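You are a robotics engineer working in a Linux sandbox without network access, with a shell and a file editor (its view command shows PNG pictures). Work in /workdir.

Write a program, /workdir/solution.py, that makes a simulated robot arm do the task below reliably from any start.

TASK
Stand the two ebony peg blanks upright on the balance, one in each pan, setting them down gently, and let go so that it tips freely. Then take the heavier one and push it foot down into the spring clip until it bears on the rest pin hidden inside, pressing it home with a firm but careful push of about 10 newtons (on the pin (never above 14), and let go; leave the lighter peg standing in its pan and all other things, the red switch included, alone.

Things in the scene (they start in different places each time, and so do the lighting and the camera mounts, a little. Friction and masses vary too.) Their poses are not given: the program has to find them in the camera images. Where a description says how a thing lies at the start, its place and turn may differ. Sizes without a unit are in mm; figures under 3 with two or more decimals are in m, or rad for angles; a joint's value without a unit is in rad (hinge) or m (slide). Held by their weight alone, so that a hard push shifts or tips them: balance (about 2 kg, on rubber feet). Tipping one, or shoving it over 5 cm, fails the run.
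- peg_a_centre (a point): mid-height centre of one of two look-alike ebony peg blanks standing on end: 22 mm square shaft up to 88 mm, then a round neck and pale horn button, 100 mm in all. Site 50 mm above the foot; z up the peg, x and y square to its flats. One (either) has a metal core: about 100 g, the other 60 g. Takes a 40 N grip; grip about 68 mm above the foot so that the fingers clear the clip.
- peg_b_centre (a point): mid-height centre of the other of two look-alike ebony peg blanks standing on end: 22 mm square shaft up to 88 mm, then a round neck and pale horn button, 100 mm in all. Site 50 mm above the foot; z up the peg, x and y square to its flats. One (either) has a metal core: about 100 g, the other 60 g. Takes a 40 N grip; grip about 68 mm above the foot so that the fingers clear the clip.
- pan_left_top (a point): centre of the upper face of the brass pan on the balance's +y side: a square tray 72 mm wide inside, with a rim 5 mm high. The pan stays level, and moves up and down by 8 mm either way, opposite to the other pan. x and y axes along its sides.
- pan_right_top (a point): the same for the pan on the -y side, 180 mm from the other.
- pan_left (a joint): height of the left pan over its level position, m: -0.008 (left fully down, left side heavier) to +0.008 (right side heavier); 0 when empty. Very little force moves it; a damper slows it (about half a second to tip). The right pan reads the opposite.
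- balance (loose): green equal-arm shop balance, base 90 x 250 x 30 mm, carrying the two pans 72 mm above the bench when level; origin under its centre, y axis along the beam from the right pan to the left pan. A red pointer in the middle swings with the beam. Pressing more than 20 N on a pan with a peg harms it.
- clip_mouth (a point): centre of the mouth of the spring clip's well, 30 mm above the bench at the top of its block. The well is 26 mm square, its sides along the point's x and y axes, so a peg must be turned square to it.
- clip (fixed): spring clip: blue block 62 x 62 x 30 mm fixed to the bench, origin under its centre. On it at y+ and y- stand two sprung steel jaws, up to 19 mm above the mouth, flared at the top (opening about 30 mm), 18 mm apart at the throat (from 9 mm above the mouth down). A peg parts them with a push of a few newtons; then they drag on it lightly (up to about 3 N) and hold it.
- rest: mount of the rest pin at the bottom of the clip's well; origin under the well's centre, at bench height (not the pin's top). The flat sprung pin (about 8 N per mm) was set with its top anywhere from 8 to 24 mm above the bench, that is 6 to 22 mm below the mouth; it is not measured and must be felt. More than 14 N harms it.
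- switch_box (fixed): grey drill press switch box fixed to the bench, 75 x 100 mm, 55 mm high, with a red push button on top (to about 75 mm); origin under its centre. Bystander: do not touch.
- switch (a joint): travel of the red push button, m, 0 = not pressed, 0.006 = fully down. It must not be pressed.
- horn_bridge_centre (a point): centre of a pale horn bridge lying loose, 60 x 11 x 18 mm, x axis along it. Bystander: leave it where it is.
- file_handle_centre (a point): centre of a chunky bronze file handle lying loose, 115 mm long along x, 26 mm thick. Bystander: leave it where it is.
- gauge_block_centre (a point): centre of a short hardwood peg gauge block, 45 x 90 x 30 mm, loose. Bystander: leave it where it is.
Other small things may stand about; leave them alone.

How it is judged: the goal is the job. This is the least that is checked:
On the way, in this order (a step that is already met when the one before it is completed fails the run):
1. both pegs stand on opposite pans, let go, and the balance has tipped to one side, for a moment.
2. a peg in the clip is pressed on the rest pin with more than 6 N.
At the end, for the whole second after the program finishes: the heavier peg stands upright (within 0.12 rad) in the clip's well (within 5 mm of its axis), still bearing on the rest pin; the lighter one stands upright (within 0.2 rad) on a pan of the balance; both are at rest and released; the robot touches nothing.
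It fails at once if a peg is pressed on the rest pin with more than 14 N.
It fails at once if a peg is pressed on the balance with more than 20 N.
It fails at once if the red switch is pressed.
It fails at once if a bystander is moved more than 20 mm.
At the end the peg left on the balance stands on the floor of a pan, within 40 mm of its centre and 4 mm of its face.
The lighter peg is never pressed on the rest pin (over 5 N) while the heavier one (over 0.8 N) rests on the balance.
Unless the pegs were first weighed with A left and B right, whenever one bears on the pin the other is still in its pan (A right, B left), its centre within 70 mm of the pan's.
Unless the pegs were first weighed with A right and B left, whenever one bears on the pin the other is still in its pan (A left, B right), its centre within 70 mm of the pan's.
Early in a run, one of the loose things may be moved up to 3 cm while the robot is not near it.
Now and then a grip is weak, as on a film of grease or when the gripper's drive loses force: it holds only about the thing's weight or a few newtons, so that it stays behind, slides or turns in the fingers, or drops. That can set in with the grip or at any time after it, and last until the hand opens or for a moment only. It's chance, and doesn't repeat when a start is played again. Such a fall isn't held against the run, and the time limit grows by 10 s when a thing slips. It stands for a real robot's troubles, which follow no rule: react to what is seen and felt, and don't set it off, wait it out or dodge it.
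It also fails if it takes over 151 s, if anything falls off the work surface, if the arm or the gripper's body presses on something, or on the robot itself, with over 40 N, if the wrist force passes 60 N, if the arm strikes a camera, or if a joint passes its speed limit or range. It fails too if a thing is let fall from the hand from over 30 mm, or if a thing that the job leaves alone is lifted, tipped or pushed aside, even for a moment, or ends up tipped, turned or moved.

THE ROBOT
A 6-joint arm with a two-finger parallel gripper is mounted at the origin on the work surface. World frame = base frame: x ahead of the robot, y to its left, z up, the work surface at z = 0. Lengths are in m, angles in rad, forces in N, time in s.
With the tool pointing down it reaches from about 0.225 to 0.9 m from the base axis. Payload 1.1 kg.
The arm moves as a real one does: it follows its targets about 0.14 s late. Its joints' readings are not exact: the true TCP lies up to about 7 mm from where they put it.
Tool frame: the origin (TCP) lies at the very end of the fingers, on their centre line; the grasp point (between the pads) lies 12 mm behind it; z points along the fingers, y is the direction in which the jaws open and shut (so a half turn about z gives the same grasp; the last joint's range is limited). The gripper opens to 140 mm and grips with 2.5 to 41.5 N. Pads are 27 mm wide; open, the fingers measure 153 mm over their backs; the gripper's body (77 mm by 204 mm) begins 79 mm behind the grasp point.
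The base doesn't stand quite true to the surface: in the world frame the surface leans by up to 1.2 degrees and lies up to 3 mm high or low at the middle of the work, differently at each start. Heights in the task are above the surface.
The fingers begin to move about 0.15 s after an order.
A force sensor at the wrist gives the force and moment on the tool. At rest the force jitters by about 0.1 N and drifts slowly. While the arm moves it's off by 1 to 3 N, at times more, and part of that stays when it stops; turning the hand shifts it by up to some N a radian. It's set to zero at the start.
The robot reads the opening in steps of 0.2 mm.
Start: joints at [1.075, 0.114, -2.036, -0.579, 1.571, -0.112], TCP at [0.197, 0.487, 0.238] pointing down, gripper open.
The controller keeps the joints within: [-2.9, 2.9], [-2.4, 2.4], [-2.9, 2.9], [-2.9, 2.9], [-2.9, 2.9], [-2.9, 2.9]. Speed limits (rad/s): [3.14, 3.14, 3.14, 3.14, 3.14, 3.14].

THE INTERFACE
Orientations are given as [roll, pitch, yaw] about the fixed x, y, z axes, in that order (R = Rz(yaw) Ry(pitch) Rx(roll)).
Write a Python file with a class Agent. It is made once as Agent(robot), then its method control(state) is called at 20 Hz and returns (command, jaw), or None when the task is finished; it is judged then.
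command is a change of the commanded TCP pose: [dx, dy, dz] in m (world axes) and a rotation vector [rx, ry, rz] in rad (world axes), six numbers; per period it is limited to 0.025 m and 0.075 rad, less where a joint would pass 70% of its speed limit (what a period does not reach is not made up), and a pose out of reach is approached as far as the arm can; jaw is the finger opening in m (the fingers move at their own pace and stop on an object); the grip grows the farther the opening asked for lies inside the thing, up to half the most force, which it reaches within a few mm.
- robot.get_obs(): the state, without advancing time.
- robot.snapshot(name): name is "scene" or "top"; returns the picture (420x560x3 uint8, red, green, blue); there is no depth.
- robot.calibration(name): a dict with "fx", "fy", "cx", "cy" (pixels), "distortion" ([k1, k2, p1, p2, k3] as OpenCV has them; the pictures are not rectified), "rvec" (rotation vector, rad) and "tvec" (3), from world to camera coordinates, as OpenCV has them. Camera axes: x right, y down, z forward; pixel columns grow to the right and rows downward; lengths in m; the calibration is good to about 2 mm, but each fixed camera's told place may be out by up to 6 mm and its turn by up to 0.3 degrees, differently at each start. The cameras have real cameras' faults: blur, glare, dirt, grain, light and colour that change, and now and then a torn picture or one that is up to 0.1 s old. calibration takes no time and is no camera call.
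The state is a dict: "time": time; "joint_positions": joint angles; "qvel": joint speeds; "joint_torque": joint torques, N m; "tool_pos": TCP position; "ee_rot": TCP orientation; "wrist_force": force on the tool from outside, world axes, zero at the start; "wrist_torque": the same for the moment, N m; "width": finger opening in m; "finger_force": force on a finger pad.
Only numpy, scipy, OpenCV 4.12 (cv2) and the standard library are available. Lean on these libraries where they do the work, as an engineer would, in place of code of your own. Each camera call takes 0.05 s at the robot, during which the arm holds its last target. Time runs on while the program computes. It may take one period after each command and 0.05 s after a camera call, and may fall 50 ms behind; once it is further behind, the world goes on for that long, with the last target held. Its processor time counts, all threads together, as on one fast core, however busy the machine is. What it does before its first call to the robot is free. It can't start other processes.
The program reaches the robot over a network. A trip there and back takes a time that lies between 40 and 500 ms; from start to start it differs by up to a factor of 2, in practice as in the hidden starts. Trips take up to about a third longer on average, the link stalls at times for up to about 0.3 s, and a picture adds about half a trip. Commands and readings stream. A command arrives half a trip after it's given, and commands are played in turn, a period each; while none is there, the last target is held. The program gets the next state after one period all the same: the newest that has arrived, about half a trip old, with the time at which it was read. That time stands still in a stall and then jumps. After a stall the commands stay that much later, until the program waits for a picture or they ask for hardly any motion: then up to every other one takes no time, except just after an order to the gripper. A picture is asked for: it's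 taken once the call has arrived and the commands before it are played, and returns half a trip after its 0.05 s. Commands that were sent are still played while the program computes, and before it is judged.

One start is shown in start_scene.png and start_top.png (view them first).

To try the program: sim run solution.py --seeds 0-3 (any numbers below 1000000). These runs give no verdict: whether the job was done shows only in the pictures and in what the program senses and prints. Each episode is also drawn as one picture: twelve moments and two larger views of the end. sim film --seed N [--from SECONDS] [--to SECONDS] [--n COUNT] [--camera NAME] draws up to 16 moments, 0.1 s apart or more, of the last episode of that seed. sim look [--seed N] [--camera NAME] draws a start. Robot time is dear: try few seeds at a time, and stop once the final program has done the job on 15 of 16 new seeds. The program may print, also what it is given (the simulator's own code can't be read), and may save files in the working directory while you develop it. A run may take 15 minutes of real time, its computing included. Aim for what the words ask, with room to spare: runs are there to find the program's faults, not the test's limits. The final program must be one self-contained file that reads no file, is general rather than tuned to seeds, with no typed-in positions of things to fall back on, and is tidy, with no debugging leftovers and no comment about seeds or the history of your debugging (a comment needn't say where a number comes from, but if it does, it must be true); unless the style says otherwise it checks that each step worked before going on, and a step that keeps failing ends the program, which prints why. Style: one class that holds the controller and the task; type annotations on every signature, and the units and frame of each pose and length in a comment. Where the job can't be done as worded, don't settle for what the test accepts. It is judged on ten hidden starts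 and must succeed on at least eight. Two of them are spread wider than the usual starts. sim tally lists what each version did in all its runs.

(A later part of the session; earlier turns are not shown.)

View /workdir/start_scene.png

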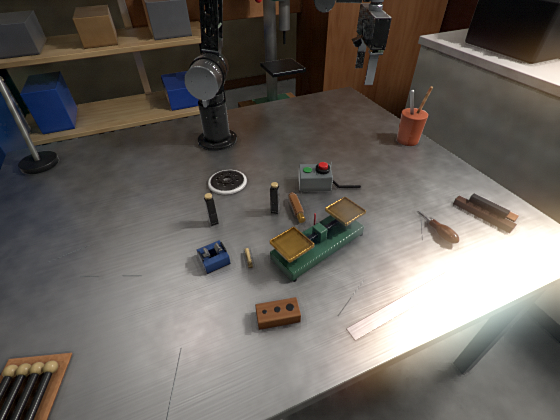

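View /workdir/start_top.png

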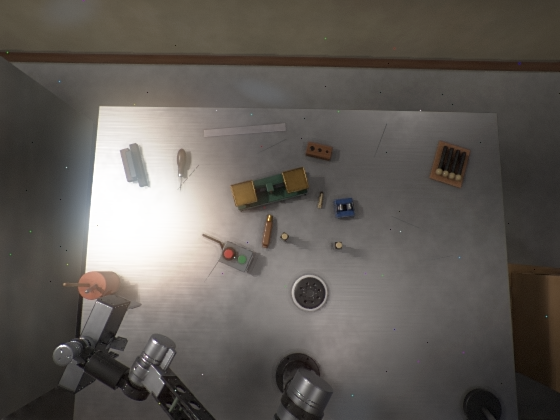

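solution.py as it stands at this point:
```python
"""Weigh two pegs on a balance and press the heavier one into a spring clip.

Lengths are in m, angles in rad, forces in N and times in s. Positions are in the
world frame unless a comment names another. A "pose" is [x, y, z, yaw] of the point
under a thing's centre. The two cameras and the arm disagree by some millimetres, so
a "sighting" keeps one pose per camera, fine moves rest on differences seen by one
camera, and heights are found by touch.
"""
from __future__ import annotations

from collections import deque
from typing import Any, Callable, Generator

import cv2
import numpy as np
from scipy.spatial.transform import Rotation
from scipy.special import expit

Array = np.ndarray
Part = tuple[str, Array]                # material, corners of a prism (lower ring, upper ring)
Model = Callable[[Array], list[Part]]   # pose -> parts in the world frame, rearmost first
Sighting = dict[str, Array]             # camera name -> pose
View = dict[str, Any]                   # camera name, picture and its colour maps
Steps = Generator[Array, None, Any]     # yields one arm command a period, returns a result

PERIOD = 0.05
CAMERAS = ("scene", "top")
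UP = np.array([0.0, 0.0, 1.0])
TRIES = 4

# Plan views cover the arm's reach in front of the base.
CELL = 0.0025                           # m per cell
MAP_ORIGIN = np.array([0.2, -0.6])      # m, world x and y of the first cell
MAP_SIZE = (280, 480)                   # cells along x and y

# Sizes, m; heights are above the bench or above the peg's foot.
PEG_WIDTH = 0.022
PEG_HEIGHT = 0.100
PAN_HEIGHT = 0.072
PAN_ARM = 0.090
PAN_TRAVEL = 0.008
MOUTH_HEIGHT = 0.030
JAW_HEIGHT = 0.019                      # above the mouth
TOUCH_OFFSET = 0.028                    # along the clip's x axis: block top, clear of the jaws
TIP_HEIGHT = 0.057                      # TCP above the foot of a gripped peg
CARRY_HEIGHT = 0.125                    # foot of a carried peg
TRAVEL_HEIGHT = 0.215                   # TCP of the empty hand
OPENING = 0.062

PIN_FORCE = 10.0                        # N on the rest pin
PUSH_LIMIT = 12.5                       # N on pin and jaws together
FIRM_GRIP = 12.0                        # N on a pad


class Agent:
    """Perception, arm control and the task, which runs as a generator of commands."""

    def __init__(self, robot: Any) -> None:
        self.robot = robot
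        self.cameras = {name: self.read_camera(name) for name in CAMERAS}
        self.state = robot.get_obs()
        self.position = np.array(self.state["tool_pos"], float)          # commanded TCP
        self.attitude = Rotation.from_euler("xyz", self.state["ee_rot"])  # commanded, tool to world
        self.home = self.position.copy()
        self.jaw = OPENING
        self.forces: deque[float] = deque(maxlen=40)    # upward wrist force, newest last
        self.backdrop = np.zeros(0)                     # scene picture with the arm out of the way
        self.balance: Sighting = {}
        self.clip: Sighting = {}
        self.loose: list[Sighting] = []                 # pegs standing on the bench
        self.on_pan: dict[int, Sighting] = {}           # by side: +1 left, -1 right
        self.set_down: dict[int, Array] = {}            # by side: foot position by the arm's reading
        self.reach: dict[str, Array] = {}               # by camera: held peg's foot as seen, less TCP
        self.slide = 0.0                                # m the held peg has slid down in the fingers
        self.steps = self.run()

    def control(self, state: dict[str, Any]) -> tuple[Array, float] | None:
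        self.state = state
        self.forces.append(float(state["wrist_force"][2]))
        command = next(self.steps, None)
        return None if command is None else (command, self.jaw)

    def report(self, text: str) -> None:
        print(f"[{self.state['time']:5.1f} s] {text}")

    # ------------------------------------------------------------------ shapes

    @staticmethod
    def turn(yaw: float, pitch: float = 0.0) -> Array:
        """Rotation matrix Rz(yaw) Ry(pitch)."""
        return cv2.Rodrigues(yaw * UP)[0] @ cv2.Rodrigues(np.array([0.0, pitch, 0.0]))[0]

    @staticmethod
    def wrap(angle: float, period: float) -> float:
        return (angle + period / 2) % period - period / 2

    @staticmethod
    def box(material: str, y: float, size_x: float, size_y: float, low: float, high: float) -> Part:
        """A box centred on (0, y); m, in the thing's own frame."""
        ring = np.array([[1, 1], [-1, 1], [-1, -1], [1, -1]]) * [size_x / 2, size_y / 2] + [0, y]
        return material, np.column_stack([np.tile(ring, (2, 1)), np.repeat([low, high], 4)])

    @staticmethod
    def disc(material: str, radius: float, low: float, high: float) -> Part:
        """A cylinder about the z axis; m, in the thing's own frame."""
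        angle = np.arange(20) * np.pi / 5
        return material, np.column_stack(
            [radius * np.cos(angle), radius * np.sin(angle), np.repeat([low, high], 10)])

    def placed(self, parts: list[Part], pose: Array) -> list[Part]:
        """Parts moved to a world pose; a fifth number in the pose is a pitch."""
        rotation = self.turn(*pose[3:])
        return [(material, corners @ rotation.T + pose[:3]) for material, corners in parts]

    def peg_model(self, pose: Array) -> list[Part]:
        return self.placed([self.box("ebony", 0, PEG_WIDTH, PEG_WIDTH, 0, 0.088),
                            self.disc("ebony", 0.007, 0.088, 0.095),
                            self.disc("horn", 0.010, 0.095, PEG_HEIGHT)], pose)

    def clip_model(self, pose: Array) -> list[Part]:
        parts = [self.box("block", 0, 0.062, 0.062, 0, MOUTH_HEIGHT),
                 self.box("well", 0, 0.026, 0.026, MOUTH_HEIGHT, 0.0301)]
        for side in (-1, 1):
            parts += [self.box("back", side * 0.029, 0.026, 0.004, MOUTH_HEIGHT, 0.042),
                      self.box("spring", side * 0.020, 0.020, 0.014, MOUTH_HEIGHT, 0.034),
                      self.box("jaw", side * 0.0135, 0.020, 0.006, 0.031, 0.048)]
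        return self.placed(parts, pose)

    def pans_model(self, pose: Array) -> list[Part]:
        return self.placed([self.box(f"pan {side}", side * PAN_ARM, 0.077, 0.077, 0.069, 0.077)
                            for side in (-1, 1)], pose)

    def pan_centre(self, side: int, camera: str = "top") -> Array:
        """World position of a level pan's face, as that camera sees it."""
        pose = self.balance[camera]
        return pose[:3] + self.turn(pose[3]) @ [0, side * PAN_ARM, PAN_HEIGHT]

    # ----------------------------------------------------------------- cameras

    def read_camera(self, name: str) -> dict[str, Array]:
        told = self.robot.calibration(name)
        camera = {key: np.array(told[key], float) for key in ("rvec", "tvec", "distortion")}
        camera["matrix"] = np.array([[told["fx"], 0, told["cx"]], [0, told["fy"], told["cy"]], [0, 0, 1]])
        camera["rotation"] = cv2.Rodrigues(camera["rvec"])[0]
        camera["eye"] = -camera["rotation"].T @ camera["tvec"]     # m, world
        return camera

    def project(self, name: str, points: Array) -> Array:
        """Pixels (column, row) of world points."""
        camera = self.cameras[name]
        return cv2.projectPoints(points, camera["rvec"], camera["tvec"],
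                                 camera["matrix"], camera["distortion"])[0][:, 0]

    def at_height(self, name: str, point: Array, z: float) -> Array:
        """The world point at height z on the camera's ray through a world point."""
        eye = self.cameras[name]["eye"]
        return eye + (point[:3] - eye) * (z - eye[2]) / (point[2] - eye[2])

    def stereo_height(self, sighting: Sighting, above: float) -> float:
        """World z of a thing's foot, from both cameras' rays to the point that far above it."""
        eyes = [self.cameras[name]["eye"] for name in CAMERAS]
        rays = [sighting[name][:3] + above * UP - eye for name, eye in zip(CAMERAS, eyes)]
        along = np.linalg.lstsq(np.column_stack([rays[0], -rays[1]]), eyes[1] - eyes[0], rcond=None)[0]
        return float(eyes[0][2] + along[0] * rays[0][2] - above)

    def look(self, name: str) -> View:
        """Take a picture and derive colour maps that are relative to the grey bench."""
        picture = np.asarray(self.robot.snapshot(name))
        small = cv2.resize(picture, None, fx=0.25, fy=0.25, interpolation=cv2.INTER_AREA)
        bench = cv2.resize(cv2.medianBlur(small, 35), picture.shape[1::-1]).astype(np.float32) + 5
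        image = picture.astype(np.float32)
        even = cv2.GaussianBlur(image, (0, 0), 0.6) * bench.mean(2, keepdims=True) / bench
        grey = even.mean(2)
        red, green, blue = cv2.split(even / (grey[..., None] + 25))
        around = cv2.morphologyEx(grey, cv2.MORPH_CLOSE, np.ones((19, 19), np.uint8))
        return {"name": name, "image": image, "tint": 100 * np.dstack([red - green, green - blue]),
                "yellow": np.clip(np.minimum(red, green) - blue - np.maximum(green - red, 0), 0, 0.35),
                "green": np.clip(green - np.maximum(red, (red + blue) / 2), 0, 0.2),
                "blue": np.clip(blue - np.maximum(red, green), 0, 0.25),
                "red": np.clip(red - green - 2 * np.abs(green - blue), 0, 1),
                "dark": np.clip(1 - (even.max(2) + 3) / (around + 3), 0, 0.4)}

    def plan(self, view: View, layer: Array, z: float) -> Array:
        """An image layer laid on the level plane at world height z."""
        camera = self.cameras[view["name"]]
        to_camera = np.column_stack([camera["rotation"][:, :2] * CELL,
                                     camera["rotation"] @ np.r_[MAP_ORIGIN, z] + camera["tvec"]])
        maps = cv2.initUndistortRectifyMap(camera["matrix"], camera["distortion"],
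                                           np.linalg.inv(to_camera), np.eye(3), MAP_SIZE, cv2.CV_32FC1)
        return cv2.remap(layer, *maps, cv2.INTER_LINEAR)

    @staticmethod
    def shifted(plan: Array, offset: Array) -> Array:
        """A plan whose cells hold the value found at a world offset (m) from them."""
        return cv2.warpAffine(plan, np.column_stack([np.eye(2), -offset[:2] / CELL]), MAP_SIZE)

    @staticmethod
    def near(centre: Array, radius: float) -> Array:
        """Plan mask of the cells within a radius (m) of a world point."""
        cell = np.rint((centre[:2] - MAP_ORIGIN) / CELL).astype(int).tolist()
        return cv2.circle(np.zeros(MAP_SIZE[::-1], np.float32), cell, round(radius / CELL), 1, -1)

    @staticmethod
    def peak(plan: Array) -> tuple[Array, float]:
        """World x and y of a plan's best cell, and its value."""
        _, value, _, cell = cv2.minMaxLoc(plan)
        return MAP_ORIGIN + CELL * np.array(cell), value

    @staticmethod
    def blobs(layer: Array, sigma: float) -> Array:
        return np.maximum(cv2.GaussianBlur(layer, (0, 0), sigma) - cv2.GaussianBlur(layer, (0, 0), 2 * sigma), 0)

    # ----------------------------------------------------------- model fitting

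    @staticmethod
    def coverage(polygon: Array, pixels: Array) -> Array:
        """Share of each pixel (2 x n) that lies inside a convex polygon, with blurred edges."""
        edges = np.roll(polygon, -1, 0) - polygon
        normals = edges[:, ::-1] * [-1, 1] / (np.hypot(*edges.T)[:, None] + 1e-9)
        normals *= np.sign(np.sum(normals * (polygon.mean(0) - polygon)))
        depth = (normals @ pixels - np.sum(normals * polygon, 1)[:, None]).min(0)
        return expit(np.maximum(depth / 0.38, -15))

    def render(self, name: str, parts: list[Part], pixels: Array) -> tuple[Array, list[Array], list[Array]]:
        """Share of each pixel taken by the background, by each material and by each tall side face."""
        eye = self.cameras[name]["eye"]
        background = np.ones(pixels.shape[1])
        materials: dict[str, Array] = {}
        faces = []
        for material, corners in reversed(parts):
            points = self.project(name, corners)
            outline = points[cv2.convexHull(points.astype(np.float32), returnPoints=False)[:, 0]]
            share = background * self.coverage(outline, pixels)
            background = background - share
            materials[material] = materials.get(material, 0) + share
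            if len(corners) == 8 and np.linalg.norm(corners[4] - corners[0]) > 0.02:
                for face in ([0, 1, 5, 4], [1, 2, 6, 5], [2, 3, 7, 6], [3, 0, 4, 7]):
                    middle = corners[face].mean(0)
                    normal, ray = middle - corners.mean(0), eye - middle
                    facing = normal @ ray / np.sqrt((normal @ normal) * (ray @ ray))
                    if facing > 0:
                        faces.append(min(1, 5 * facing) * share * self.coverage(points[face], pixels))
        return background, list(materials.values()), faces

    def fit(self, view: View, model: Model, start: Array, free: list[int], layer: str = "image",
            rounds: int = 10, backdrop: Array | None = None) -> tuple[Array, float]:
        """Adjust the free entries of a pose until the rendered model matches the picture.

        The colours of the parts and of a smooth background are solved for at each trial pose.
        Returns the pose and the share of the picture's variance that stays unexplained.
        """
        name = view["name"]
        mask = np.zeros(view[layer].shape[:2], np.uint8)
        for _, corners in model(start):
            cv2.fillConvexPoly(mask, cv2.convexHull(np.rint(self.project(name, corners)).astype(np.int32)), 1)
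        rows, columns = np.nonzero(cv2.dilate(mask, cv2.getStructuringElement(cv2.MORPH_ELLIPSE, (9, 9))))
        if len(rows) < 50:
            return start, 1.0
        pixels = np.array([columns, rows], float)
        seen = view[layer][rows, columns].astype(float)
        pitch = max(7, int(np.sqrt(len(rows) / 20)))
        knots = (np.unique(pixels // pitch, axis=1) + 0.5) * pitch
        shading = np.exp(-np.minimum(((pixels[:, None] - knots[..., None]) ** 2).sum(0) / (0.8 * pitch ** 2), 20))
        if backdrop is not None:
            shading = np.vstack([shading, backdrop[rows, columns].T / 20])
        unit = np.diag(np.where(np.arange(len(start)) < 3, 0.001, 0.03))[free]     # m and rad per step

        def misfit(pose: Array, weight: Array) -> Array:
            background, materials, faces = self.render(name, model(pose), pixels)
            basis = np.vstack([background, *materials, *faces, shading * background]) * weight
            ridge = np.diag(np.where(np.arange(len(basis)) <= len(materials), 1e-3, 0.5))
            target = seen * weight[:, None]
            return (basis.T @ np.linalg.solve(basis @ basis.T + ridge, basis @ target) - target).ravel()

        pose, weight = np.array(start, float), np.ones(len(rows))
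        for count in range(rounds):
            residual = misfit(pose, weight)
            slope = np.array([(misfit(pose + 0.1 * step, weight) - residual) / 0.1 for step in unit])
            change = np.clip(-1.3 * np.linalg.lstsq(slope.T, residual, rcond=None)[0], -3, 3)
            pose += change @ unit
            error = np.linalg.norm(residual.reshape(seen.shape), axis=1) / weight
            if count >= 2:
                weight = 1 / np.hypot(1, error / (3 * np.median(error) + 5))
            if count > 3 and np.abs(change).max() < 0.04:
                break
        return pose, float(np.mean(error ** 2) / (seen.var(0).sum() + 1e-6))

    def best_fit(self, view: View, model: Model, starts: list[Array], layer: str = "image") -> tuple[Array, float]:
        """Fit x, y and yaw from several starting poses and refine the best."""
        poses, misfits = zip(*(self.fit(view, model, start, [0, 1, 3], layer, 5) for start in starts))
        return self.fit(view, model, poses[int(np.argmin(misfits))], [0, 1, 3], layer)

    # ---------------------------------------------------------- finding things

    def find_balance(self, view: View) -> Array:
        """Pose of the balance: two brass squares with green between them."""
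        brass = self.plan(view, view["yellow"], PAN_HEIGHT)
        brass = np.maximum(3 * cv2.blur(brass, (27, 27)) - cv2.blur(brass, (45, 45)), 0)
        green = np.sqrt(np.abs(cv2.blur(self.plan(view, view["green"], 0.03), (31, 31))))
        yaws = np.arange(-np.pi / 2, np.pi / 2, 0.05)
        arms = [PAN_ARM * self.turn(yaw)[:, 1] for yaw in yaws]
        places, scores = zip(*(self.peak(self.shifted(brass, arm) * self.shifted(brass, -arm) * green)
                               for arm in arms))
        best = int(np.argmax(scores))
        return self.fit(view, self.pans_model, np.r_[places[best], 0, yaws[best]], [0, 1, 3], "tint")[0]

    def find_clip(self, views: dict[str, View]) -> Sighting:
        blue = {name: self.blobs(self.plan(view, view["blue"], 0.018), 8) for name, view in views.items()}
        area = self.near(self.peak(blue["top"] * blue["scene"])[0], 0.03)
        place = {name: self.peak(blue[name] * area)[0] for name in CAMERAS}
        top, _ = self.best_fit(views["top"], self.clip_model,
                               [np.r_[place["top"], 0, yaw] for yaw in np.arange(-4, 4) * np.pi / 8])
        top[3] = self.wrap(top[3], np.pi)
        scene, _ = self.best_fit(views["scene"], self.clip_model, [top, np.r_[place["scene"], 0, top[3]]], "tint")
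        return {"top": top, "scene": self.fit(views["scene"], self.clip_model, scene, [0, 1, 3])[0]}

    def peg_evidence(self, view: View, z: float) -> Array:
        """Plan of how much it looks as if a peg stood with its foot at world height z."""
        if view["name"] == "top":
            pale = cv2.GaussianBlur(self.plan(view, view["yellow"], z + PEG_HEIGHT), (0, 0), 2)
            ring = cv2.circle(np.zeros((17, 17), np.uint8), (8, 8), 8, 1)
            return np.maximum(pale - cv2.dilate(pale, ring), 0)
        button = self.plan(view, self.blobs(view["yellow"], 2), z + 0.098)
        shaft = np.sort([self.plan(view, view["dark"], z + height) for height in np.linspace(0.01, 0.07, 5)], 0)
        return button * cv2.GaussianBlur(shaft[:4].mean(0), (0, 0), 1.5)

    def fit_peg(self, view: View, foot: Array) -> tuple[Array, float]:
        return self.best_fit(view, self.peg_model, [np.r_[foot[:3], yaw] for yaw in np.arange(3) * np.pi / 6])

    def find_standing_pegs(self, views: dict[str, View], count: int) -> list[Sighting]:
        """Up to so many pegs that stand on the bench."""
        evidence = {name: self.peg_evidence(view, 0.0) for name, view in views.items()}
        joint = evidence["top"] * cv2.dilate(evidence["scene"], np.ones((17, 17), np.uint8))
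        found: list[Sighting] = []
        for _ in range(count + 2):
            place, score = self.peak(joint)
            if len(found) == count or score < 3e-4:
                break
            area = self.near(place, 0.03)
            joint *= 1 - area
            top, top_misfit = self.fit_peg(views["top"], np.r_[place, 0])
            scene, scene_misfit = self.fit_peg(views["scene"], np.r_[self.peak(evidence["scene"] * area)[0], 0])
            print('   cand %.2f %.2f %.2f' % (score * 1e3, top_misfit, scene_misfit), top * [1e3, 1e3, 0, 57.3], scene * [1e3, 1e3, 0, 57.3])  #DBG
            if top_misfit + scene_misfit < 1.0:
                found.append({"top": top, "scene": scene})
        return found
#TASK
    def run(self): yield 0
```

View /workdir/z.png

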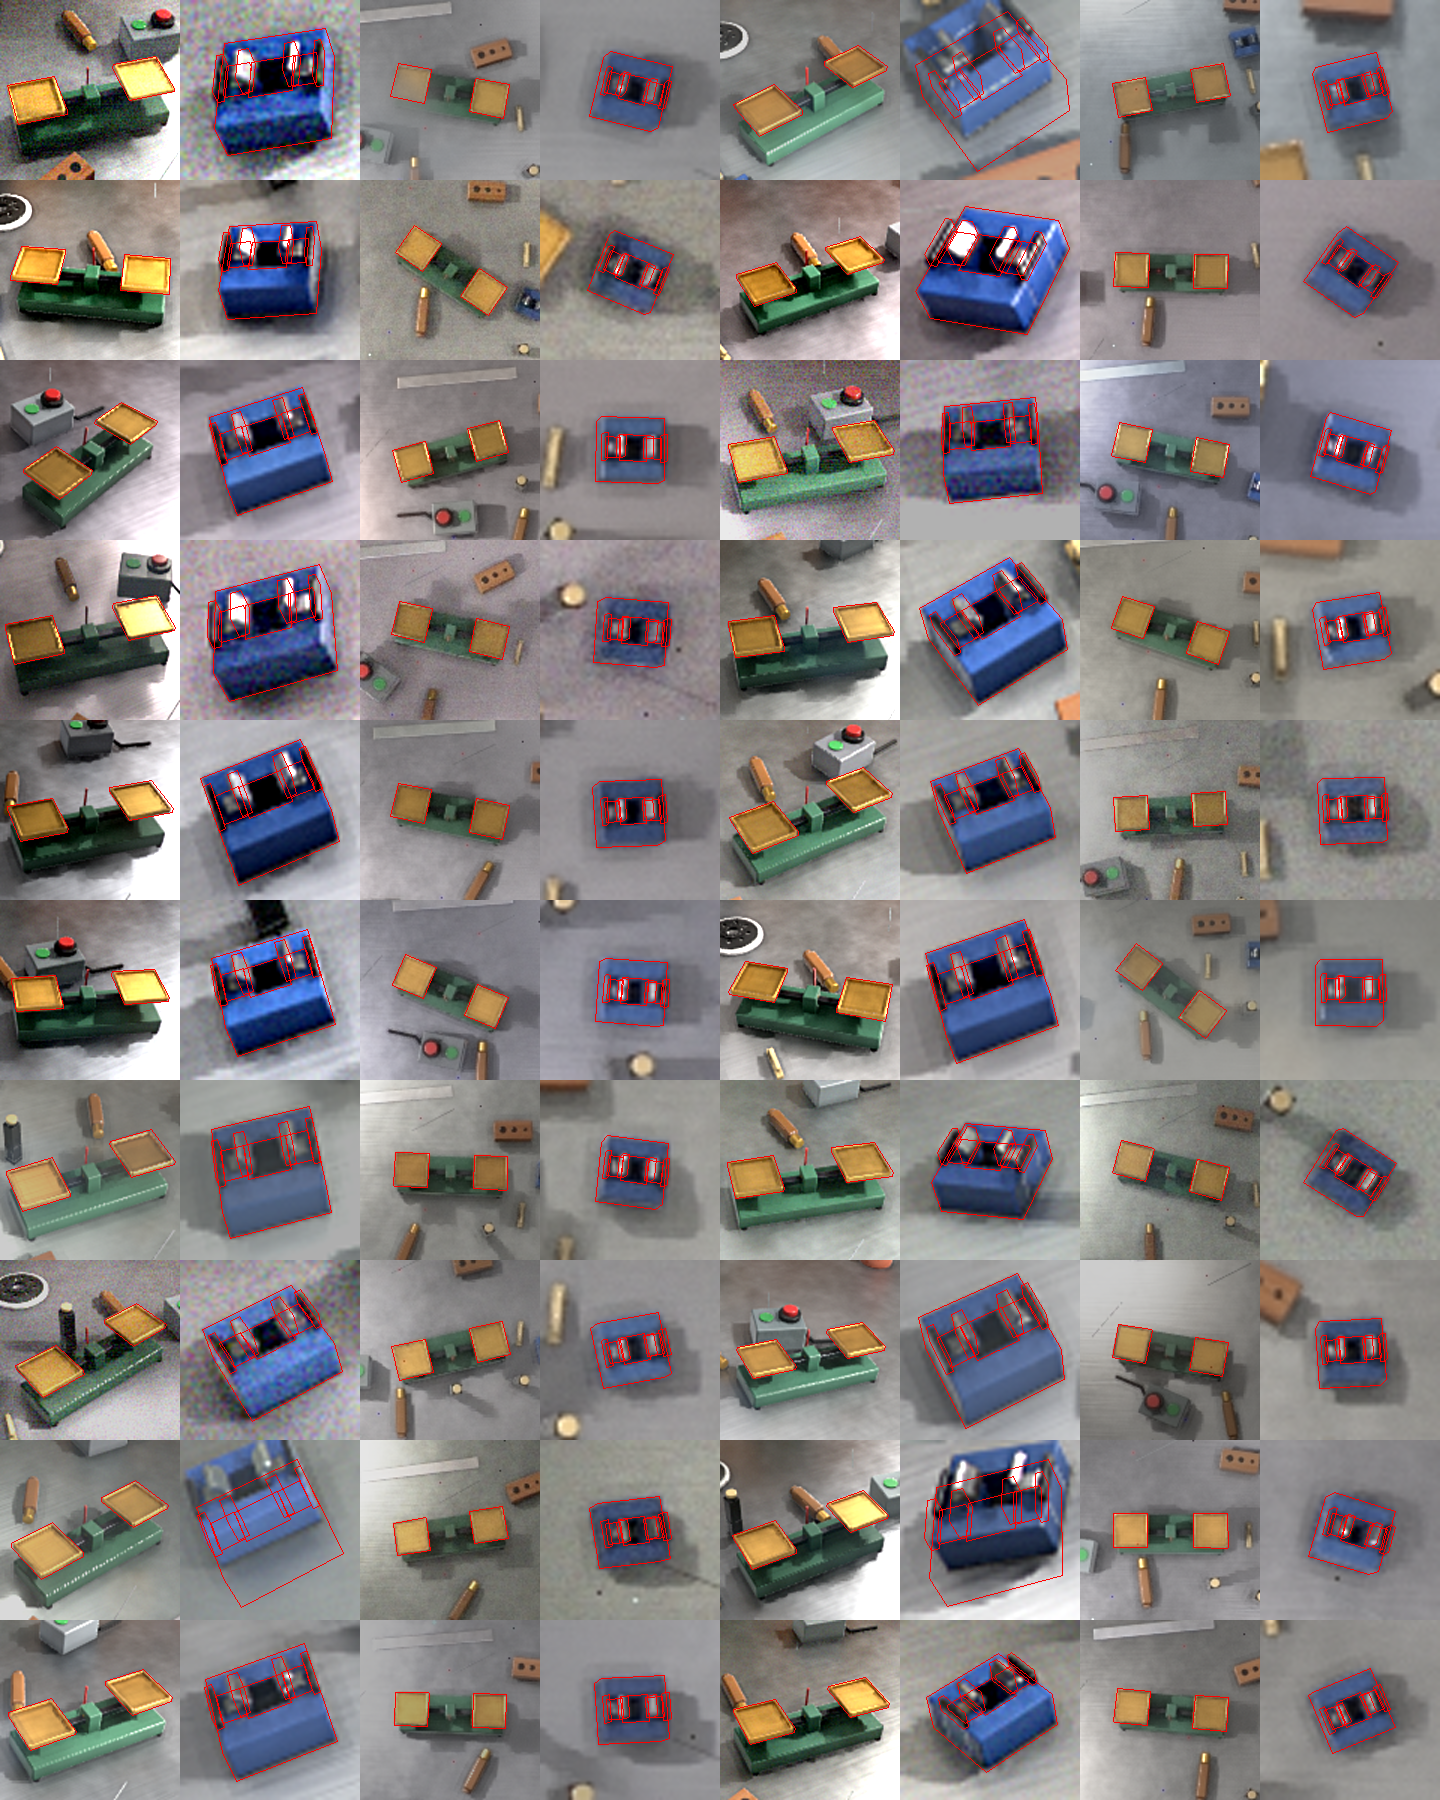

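```bash
cd /workdir; python3 - <<'E'
s=open('solution.py').read()
a=s.index('    def find_clip'); b=s.index('    def peg_evidence')
s=s[:a]+'''    def mismatch(self) -> Array:
        """Pose as the scene camera sees it less pose as the top camera does, to a few mm."""
        return (self.balance["scene"] - self.balance["top"]) * [1, 1, 0, 0]

    def find_clip(self, views: dict[str, View]) -> Sighting:
        blue = {name: self.blobs(self.plan(view, view["blue"], 0.025), 8) for name, view in views.items()}
        place, _ = self.peak(blue["top"] * self.near(self.peak(blue["top"] * blue["scene"])[0], 0.03))
        top, _ = self.best_fit(views["top"], self.clip_model,
                               [np.r_[place, 0, yaw] for yaw in np.arange(-4, 4) * np.pi / 8])
        top[3] = self.wrap(top[3], np.pi)
        scene = top + self.mismatch()
        for layer in ("tint", "tint", "image"):
            scene, _ = self.fit(views["scene"], self.clip_model, scene, [0, 1, 3], layer)
        return {"top": top, "scene": scene}

'''+s[b:]
a=s.index('    def find_standing_pegs')
s=s[:a]+'''    def find_standing_pegs(self, views: dict[str, View], z: float, area: Array, count: int) -> list[Sighting]:
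        """Up to so many pegs that stand within a plan mask with their feet near world height z."""
        top_evidence = self.peg_evidence(views["top"], z) * area
        scene_evidence = self.peg_evidence(views["scene"], z)
        joint = top_evidence * cv2.dilate(self.shifted(scene_evidence, self.mismatch()), np.ones((9, 15), np.uint8))
        found: list[Sighting] = []
        for _ in range(count + 2):
            place, score = self.peak(joint)
            if len(found) == count or score < 5e-4:
                break
            joint *= 1 - self.near(place, 0.03)
            seen, _ = self.peak(scene_evidence * self.near(place + self.mismatch()[:2], 0.028))
            top, top_misfit = self.fit_peg(views["top"], np.r_[place, z])
            scene, scene_misfit = self.fit_peg(views["scene"], np.r_[seen, z])
            print('   cand %.2f %.2f %.2f' % (score * 1e3, top_misfit, scene_misfit), top * [1e3, 1e3, 1e3, 57.3], scene * [1e3, 1e3, 1e3, 57.3])  #DBG
            if top_misfit + scene_misfit < 1.1:
                found.append({"top": top, "scene": scene})
        return found

    def find_peg_on_pan(self, views: dict[str, View], side: int) -> Sighting | None:
        """The peg on a pan, with its foot taken to be at the pan's level height."""
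        scene, top = views["scene"], views["top"]
        area = self.near(self.pan_centre(side, "scene"), 0.045)
        place, score = self.peak(self.peg_evidence(scene, PAN_HEIGHT) * area)
        if score < PEG_SEEN:
            return None
        pose, _ = self.fit(scene, self.peg_model, np.r_[place, PAN_HEIGHT, self.clip_yaw()], [0, 1])
        starts = []
        for rise in (-PAN_TRAVEL, 0.0, PAN_TRAVEL):
            button = self.at_height("scene", pose[:3] + 0.07 * UP, PAN_HEIGHT + 0.07 + rise)
            starts.append(np.r_[button[:2], pose[2:]] - self.mismatch())
        return {"scene": pose, "top": self.best_fit(top, self.peg_model, starts)[0]}

    def clip_yaw(self) -> float:
        return float(self.clip["top"][3] + self.clip["scene"][3]) / 2

    # ------------------------------------------------------------------ motion

    @staticmethod
    def pointing_down(yaw: float, pitch: float = 0.0) -> Rotation:
        return Rotation.from_euler("xyz", [np.pi, pitch, yaw])

    def step(self, shift: Array, spin: Array | None = None) -> Steps:
        """One period's command: a shift (m) and a rotation vector (rad), in world axes."""
        spin = np.zeros(3) if spin is None else spin
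        self.position = self.position + shift
        self.attitude = Rotation.from_rotvec(spin) * self.attitude
        yield np.r_[shift, spin]

    def wait(self, duration: float) -> Steps:
        """Hold still until the readings have advanced by that long."""
        yield np.zeros(6)
        until = self.state["time"] + duration - PERIOD
        while self.state["time"] < until:
            yield np.zeros(6)

    def move(self, target: Array, attitude: Rotation | None = None, speed: float = 0.27) -> Steps:
        """Take the TCP along a straight line at a mean speed (m/s), starting and stopping softly."""
        shift = target - self.position
        spin = np.zeros(3) if attitude is None else (attitude * self.attitude.inv()).as_rotvec()
        length = np.linalg.norm(shift)
        duration = max(length / speed, np.sqrt(length / 0.25), np.linalg.norm(spin) / 0.8, 0.15)
        for share in np.diff(-np.cos(np.linspace(0, np.pi, int(duration / PERIOD) + 2))) / 2:
            yield from self.step(share * shift, share * spin)

    def move_to_height(self, z: float, speed: float = 0.15) -> Steps:
        yield from self.move(np.r_[self.position[:2], z], speed=speed)

    def park(self) -> Steps:
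        """Draw the empty hand up and back towards the base, out of both cameras' way."""
        yield from self.move_to_height(max(self.position[2], TRAVEL_HEIGHT))
        bearing = np.arctan2(self.position[1], self.position[0])
        yield from self.move(self.turn(bearing) @ [PARK_RADIUS, 0, TRAVEL_HEIGHT], self.pointing_down(bearing))

    def force(self, samples: int = 6) -> float:
        """Upward wrist force, averaged over the latest readings."""
        return float(np.mean(list(self.forces)[-samples:]))

    def feel_down(self, speed: float, trigger: float, floor: float) -> Steps:
        """Creep down until the wrist force passes the trigger (True) or the TCP reaches z = floor."""
        times: deque[float] = deque(maxlen=3)
        while self.force(2) < trigger and self.position[2] > floor and self.holding():
            times.append(self.state["time"])
            stalled = len(times) == 3 and times[0] == times[2]
            yield from self.step(-UP * (0.0 if stalled else speed * PERIOD))
        yield from self.wait(RESPONSE)
        return self.force(3) > trigger - 0.5

    def ease_off(self, wanted: float) -> Steps:
        """Rise just enough to bring the wrist force down to about the wanted value."""
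        yield from self.move(self.position + UP * max(self.force(3) - wanted, 0) / ARM_STIFFNESS, speed=0.005)

    # ---------------------------------------------------------------- gripping

    def holding(self) -> bool:
        return bool(self.state["width"] > 0.008)

    def holding_well(self) -> bool:
        return bool(abs(self.state["width"] - PEG_WIDTH) < 0.0012 and self.state["finger_force"] > FIRM_GRIP)

    def grip(self) -> Steps:
        """Close slowly, so that the pads square and centre the peg; True if the grip is good."""
        while self.jaw > PEG_WIDTH - 0.004:
            self.jaw -= 0.003
            yield np.zeros(6)
        self.jaw = 0.0
        yield from self.wait(RESPONSE + 0.1)
        return self.holding_well()

    def release(self, opening: float = OPENING) -> Steps:
        for self.jaw in np.linspace(PEG_WIDTH, opening, 8).tolist():
            yield np.zeros(6)
        yield from self.wait(0.2)

    def grip_yaw(self, peg: Sighting) -> float:
        """Tool yaw square to the peg that leaves the fingers room, near the clip's yaw if it can."""
        seen = peg["scene"][3] + 0.35 * self.wrap(peg["top"][3] - peg["scene"][3], np.pi / 2)
        off = self.wrap(seen - self.clip_yaw(), np.pi / 2)
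        yaws = self.clip_yaw() + np.array([off, off - np.copysign(np.pi / 2, off)])
        tall = self.pans_model(self.balance["top"]) + self.clip_model(self.clip["top"])[2:] + self.switch
        for other in self.loose:
            if other is not peg:
                tall += self.peg_model(other["top"])[:1]
        outlines = [cv2.convexHull(corners[:, :2].astype(np.float32)) for _, corners in tall]
        fingers = np.array([[x, y, 0] for x in (-0.014, 0, 0.014) for y in (-0.042, -0.028, 0.028, 0.042)])  # m, tool
        room = [min(-cv2.pointPolygonTest(outline, point[:2].tolist(), True) for outline in outlines
                    for point in peg["top"][:3] + fingers @ self.turn(yaw).T) for yaw in yaws]
        return float(yaws[int(room[0] < min(room[1], 0.018))])

    def pick(self, foot: Array, yaw: float) -> Steps:
        """From above, grip the peg whose foot is at that world point and lift it; True if it came."""
        self.jaw = OPENING
        yield from self.move(foot + TIP_HEIGHT * UP, self.pointing_down(yaw), 0.13)
        for _ in range(TRIES):
            if (yield from self.grip()):
                yield from self.move_to_height(CARRY_HEIGHT + TIP_HEIGHT, 0.11)
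                yield from self.wait(0.3)
                return self.holding()
            width = self.state["width"]
            self.report(f"poor grip ({1000 * width:.1f} mm, {self.state['finger_force']:.1f} N)")
            missed = not self.holding()
            yield from self.release(0.045)
            if missed:
                break
            if width > PEG_WIDTH + 0.003:       # caught across the corners
                yaw -= np.copysign(np.pi / 5, yaw - self.clip_yaw())
                yield from self.move(self.position, self.pointing_down(yaw))
        return False

    def pick_from_bench(self, peg: Sighting) -> Steps:
        """Check from above that the peg has not been moved, then pick it up."""
        yaw = self.grip_yaw(peg)
        yield from self.move(np.r_[peg["top"][:2], TRAVEL_HEIGHT], self.pointing_down(yaw))
        place, score = self.peak(self.peg_evidence(self.look("scene"), peg["scene"][2]) * self.near(peg["scene"], 0.045))
        print('   recheck', (place - peg["scene"][:2]) * 1e3, score)  #DBG
        if score > PEG_SEEN and np.linalg.norm(place - peg["scene"][:2]) > 0.007:
            self.report("the peg has been moved")
            peg = {name: pose + np.r_[place - peg["scene"][:2], 0, 0] for name, pose in peg.items()}
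            yield from self.move(np.r_[peg["top"][:2], TRAVEL_HEIGHT])
        self.reach = {name: pose[:3] - peg["top"][:3] - TIP_HEIGHT * UP for name, pose in peg.items()}
        return (yield from self.pick(peg["top"][:3], yaw))

    def see_held_peg(self, view: View) -> Array:
        """Pose and pitch of the held peg's foot, as the scene camera sees it."""
        start = np.r_[self.position + self.reach["scene"], self.clip_yaw(), 0]
        self.mark(start)  #DBG
        pose, _ = self.fit(view, self.peg_model, start, [0, 1], backdrop=self.backdrop)
        pose, misfit = self.fit(view, self.peg_model, pose, [0, 1], backdrop=self.backdrop)
        print('   held', (pose - start) * [1e3, 1e3, 1e3, 57.3, 57.3], round(misfit, 2))  #DBG
        return pose

    # ---------------------------------------------------------------- weighing

    def survey(self) -> Steps:
        """Find the balance, the clip and both pegs, and check that the cameras agree."""
        for _ in range(TRIES):
            views = {name: self.look(name) for name in CAMERAS}
            self.backdrop = views["scene"]["image"]
            self.balance = {name: self.find_balance(view) for name, view in views.items()}
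            self.clip = self.find_clip(views)
            self.loose = self.find_standing_pegs(views, 0.0, self.near(np.zeros(2), 0.88), 2)
            yield np.zeros(6)
            gaps = np.abs([thing["scene"] - thing["top"] for thing in (self.balance, self.clip)])
            if len(self.loose) == 2 and np.all(gaps < [0.028, 0.022, 1, 0.09]):
                return
        raise RuntimeError("could not find the balance, the clip and two pegs")

    def stand_on_pan(self, side: int) -> Steps:
        """Lower the held peg until the pan rests on its stop, take the push off and let go."""
        yield from self.move(np.r_[self.pan_centre(side)[:2], self.position[2]], self.pointing_down(self.clip_yaw()), 0.2)
        yield from self.wait(0.3)
        view = self.look("scene")
        print('   bal', (self.find_balance(view) - self.balance['scene']) * [1e3, 1e3, 1e3, 57.3])  #DBG
        self.see_held_peg(view)
        stop = PAN_HEIGHT - PAN_TRAVEL + TIP_HEIGHT
        yield from self.move_to_height(stop + 0.022, 0.06)
        yield from self.move_to_height(stop + 0.011, 0.015)
        yield from self.wait(RESPONSE)
        hanging = self.force()
        yield from self.feel_down(0.0025, hanging + 1.5, stop - 0.014)
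        self.report(f"peg set on the pan with {self.force(3) - hanging:.1f} N")
        yield from self.ease_off(hanging + 0.8)
        print('   stop err', (self.position[2] - stop) * 1e3)  #DBG
        self.set_down[side] = self.position - TIP_HEIGHT * UP
        yield from self.release()
        yield from self.move_to_height(TRAVEL_HEIGHT)

    def weigh(self) -> Steps:
        yield from self.park()
        views = {name: self.look(name) for name in CAMERAS}
        self.backdrop = views["scene"]["image"]
        self.on_pan = {side: self.find_peg_on_pan(views, side) for side in (-1, 1)}
        rise = self.stereo_height(self.on_pan[1], 0.07) - self.stereo_height(self.on_pan[-1], 0.07)
        self.report(f"the left peg stands {1000 * rise:+.1f} mm over the right one")
        for s in (-1, 1): print('   onpan', (self.on_pan[s]['top'][:3] - self.set_down[s]) * 1e3, (self.on_pan[s]['scene'][:3] - self.set_down[s]) * 1e3)  #DBG
        return -1 if rise > 0 else 1

    # ----------------------------------------------------------------- seating

    def seat(self) -> Steps:
        yaw = self.clip_yaw()
        along = self.turn(yaw)[:, 0]
        aim = self.clip["top"][:3] + MOUTH_HEIGHT * UP - self.reach["top"]
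        yield from self.move(np.r_[aim[:2], self.position[2]], self.pointing_down(yaw), 0.2)
        yield from self.move_to_height(aim[2] + 0.075)
        yield from self.wait(0.4)
        self.reach["scene"] = self.see_held_peg(self.look("scene"))[:3] - self.position
        hover = self.position.copy()
        yield from self.move(aim + TOUCH_OFFSET * along + 0.04 * UP)
        yield from self.move_to_height(aim[2] + 0.011, 0.05)
        yield from self.wait(RESPONSE)
        hanging = self.force()
        yield from self.feel_down(0.003, hanging + 1.2, aim[2] - 0.014)
        yield from self.ease_off(hanging)
        mouth = self.position[2]
        foot = self.at_height("scene", hover + self.reach["scene"], MOUTH_HEIGHT + hover[2] - mouth)
        by_scene = np.r_[(hover + self.clip["scene"][:3] - foot)[:2], mouth]
        print('   scene-top', (by_scene - aim) * 1e3)  #DBG
        aim = by_scene
        yield from self.move_to_height(mouth + 0.024)
        yield from self.move(aim + 0.024 * UP)
        yield from self.move_to_height(mouth + 0.021)
        yield from self.wait(RESPONSE)
        hanging = self.force()
        yield from self.feel_down(0.003, hanging + 7, mouth + 0.002)
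        yield from self.feel_down(0.002, hanging + 6, mouth - 0.027)
        print('   depth', (mouth - self.position[2]) * 1e3, self.force() - hanging, mouth)  #DBG
        yield from self.wait(1)
        yield from self.ease_off(hanging + 2)
        yield from self.wait(1)
        yield from self.release()
        yield from self.park()
        views = {name: self.look(name) for name in CAMERAS}
        for peg in self.find_standing_pegs(views, 0.016, self.near(self.clip['top'], 0.03), 1):
            print('   final', (peg['top'] - self.clip['top'])[:2] * 1e3, (self.stereo_height(peg, 0.1) - self.stereo_height(self.clip, 0.03)) * 1e3)

    def run(self) -> Steps:
        yield from self.survey()
        self.loose.sort(key=lambda peg: peg["top"][1])
        for side in (1, -1):
            peg = self.loose.pop()
            print('   stereo dz', (self.stereo_height({n: self.pan_centre(side, n) - PAN_HEIGHT * UP for n in CAMERAS}, PAN_HEIGHT) - self.stereo_height(peg, 0.08)) * 1e3)  #DBG
            if not (yield from self.pick_from_bench(peg)):
                return
            yield from self.stand_on_pan(side)
        side = yield from self.weigh()
        foot = self.set_down[side]
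        yield from self.move(np.r_[foot[:2], TRAVEL_HEIGHT], self.pointing_down(self.clip_yaw()))
        self.reach = {name: self.at_height(name, pose[:3] + 0.08 * UP, PAN_HEIGHT - PAN_TRAVEL + 0.08) - foot - (0.08 + TIP_HEIGHT) * UP
                      for name, pose in self.on_pan[side].items()}
        if not (yield from self.pick(foot, self.clip_yaw())):
            return
        if side == 1:
            yield from self.move_to_height(0.2 + TIP_HEIGHT)
        yield from self.seat()
'''
s=s.replace('''OPENING = 0.062
''','''OPENING = 0.062
PARK_RADIUS = 0.30                      # from the base axis

PEG_SEEN = 0.01                         # least evidence for a peg in the scene picture
RESPONSE = 0.75                         # s until the readings show a command's whole effect
ARM_STIFFNESS = 4000.0                  # N/m, upwards at the TCP
''')
s=s.replace('''        self.loose: list''','''        self.switch: list[Part] = []                    # room kept free around the red switch
        self.loose: list''')
s=s.replace('''(around + 3), 0, 0.4)}''','''(around + 3) - 2 * np.maximum(red - blue - 0.1, 0), 0, 0.4)}''')
open('solution.py','w').write(s)
E
cat > devtail.py <<'E'

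import pickle as _p, time as _t, traceback as _tb
np.set_printoptions(precision=1,suppress=True,linewidth=200)
_Base=Agent
class Agent(_Base):
    def __init__(s,robot):
        s.log=[]; s.pics=[]; s.marks=[]; super().__init__(robot); s.file='/workdir/data/r_%d.pkl'%_t.time_ns(); print('FILE',s.file); s.saved=False
    def look(s,n):
        v=super().look(n); s.pics.append((n,v['image'].astype(np.uint8),s.position.copy(),s.state['time'])); return v
    def mark(s,x): s.marks.append((len(s.pics)-1,np.copy(x),s.backdrop.astype(np.uint8)))
    def save(s):
        _p.dump(dict(log=s.log,pics=s.pics,marks=s.marks,cal={n:s.robot.calibration(n) for n in CAMERAS},**{k:getattr(s,k,None) for k in('balance','clip','on_pan','set_down')}),open(s.file,'wb'))
    def control(s,st):
        try: c=super().control(st)
        except Exception: print(_tb.format_exc()); c=None
        s.log.append(('',st,s.position.copy(),s.jaw))
        if c is None or (st['time']>149 and not s.saved): s.save(); s.saved=True
        return c
E
cat > go.sh <<'E'
cat solution.py devtail.py $2 > dev.py; sim run dev.py --seeds $1 > o.txt; awk '/^seed/{s=$2;sub(":","",s)} /FILE/{print "mv",$2,"data/run" s ".pkl"}' o.txt | sh; grep -v FILE o.txt | sed 's/peaks (.*limit)//'
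E
sh go.sh 0-3
```

```text
seed 0: ran (78.18 s, 1.3 s of it while the program computed)
  : {'wrist_N': 8.7, 'joint_speed': 0.42}
  printed:
       cand 6.15 0.06 0.12 [ 384.7 -320.7    0.    30.4] [ 370.8 -324.1    0.    26.6]
       cand 5.35 0.22 0.13 [ 473.9 -125.6    0.    29.4] [ 458.2 -127.     0.    47.4]
       stereo dz 3.641963614053001
       recheck [ 1.8 -0.5] 0.04159656539559364
       bal [  3.2 -17.5   0.    0.4]
       held [8.6 6.9 0.  0.  0. ] 0.25
    [ 18.2 s] peg set on the pan with 6.8 N
       stop err 4.237650958303696
       stereo dz 1.3631690406660235
       recheck [ 1.7 -0.9] 0.0477881133556366
       bal [  3.2 -19.    0.   -3.9]
       held [-5.5 12.   0.   0.   0. ] 0.12
    [ 36.2 s] peg set on the pan with 6.4 N
       stop err 4.0305351349284315
    [ 39.1 s] the left peg stands -14.0 mm over the right one
       onpan [1.5 5.1 4. ] [-25.8  10.9   4. ]
       onpan [5.4 2.8 3.8] [-5.2  3.8  3.8]
       held [-7.  -8.4  0.   0.   0. ] 0.18
       scene-top [12.7 -1.9 -4.6]
       depth 2.149999999999777 8.90313886876003 0.0866588575321493
       cand 5.79 0.19 0.33 [ 640.8 -276.1   16.   -14.4] [ 613.1 -276.    16.   -15. ]
       final [13.2 -8.9] 30.323041875051192
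seed 1: ran (44.39 s, 0.96 s of it while the program computed)
  : {'wrist_N': 9.23, 'joint_speed': 0.33}
  printed:
       cand 5.34 0.17 0.11 [ 370.4 -294.3    0.    25.1] [ 379.1 -302.5    0.    14.6]
       cand 3.61 0.11 0.10 [ 524.7 -152.8    0.    15.2] [ 533.2 -163.2    0.     8.3]
       stereo dz -2.11940019125767
       recheck [ 1.8 -1.8] 0.030904259532690048
       bal [ 23.1 -10.1   0.    0. ]
       held [-8.8  1.8  0.   0.   0. ] 0.75
    [ 19.2 s] peg set on the pan with 9.1 N
       stop err 4.573951185592396
       stereo dz -4.251011152196282
       recheck [-1.6  0. ] 0.03923570737242699
       bal [22.3 -6.7  0.  -4. ]
       held [-8.8  0.9  0.   0.   0. ] 0.45
    [ 38.1 s] peg set on the pan with 8.4 N
       stop err 1.8875712151457946
    Traceback (most recent call last):
      File "/workdir/dev.py", line 629, in control
        try: c=super().control(st)
               ~~~~~~~~~~~~~~~^^^^
      File "/workdir/dev.py", line 86, in control
        command = next(self.steps, None)
      File "/workdir/dev.py", line 606, in run
        side = yield from self.weigh()
               ^^^^^^^^^^^^^^^^^^^^^^^
      File "/workdir/dev.py", line 553, in weigh
        rise = self.stereo_height(self.on_pan[1], 0.07) - self.stereo_height(self.on_pan[-1], 0.07)
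               ~~~~~~~~~~~~~~~~~~^^^^^^^^^^^^^^^^^^^^^^
      File "/workdir/dev.py", line 168, in stereo_height
        rays = [sighting[name][:3] + above * UP - eye for name, eye in zip(CAMERAS, eyes)]
                ~~~~~~~~^^^^^^
    TypeError: 'NoneType' object is not subscriptable
seed 2: ran (82.16 s, 1.23 s of it while the program computed)
  : {'wrist_N': 8.61, 'joint_speed': 0.38}
  printed:
       cand 5.34 0.17 0.06 [ 503.4 -266.6    0.    43.2] [ 505.  -263.7    0.    25.2]
       cand 4.61 0.20 0.23 [ 418.9 -131.     0.     5. ] [ 419.4 -130.     0.     6.8]
       stereo dz 5.388704311276138
       recheck [3.1 0. ] 0.03512943908572197
       bal [14.5 10.4  0.  -0. ]
       held [-4.3  3.6  0.   0.   0. ] 0.16
    [ 18.1 s] peg set on the pan with 7.6 N
       stop err 5.573239470489849
       stereo dz 3.6537494691744055
       recheck [ 2.5 -1.3] 0.04727879539132118
       bal [13.9  9.8  0.  -4.4]
       held [ 4.5 -3.1  0.   0.   0. ] 0.19
    [ 35.5 s] peg set on the pan with 7.6 N
       stop err 3.337172555362686
    [ 38.3 s] the left peg stands +18.6 mm over the right one
       onpan [5.2 1.7 4.7] [10.6 -2.3  4.7]
       onpan [2.6 5.8 2.4] [-16.7  12.2   2.4]
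       held [2.5 3.1 0.  0.  0. ] 0.3
       scene-top [-0.2 -0.4 -1.8]
       depth 18.05000000000023 9.346357709684105 0.08852220333540006
       cand 5.07 0.22 0.23 [ 527.6 -163.6   16.   -17. ] [ 528.1 -162.1   16.    72. ]
       final [-0.3 -1.2] 14.647895998665728
seed 3: ran (83.83 s, 1.37 s of it while the program computed)
  : {'wrist_N': 10.46, 'joint_speed': 0.34}
  printed:
       cand 7.22 0.16 0.08 [ 425.7 -221.2    0.    53.5] [ 434.7 -219.1    0.    50.5]
       cand 6.88 0.23 0.06 [ 513.5 -134.8    0.   -18. ] [ 519.7 -133.1    0.    62.4]
       stereo dz 3.227544516342773
       recheck [ 2.8 -1.9] 0.04673927277326584
       bal [20.3 -7.5  0.  -0. ]
       held [-0.4 -4.7  0.   0.   0. ] 0.1
    [ 17.8 s] peg set on the pan with 0.5 N
       stop err 5.375000000000601
       stereo dz 3.598409354314547
       recheck [ 2.8 -0.9] 0.05108422785997391
       bal [20.5 -5.9  0.  -4.7]
       held [-1.1 -3.   0.   0.   0. ] 0.31
    [ 34.8 s] peg set on the pan with 10.7 N
       stop err 5.22730456831963
    [ 37.7 s] the left peg stands +15.8 mm over the right one
       onpan [-0.8  0.2  2.8] [11.1 -2.3  2.8]
       onpan [1.4 0.6 2.6] [-7.3  7.   2.6]
       held [5.6 4.9 0.  0.  0. ] 0.21
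       scene-top [-3.  -1.3  0.8]
       depth 21.750000000000323 8.97193509508999 0.09300253134225346
       cand 6.33 0.13 0.47 [ 623.2 -311.1   16.    55.3] [ 630.7 -307.    16.    70.5]
       final [-0.9  0.9] 12.597070613364513
seed 0 drawn, picture: /workdir/pics/film_25_0.png
seed 1 drawn, picture: /workdir/pics/film_25_1.png
seed 2 drawn, picture: /workdir/pics/film_25_2.png
seed 3 drawn, picture: /workdir/pics/film_25_3.png
4 run
```

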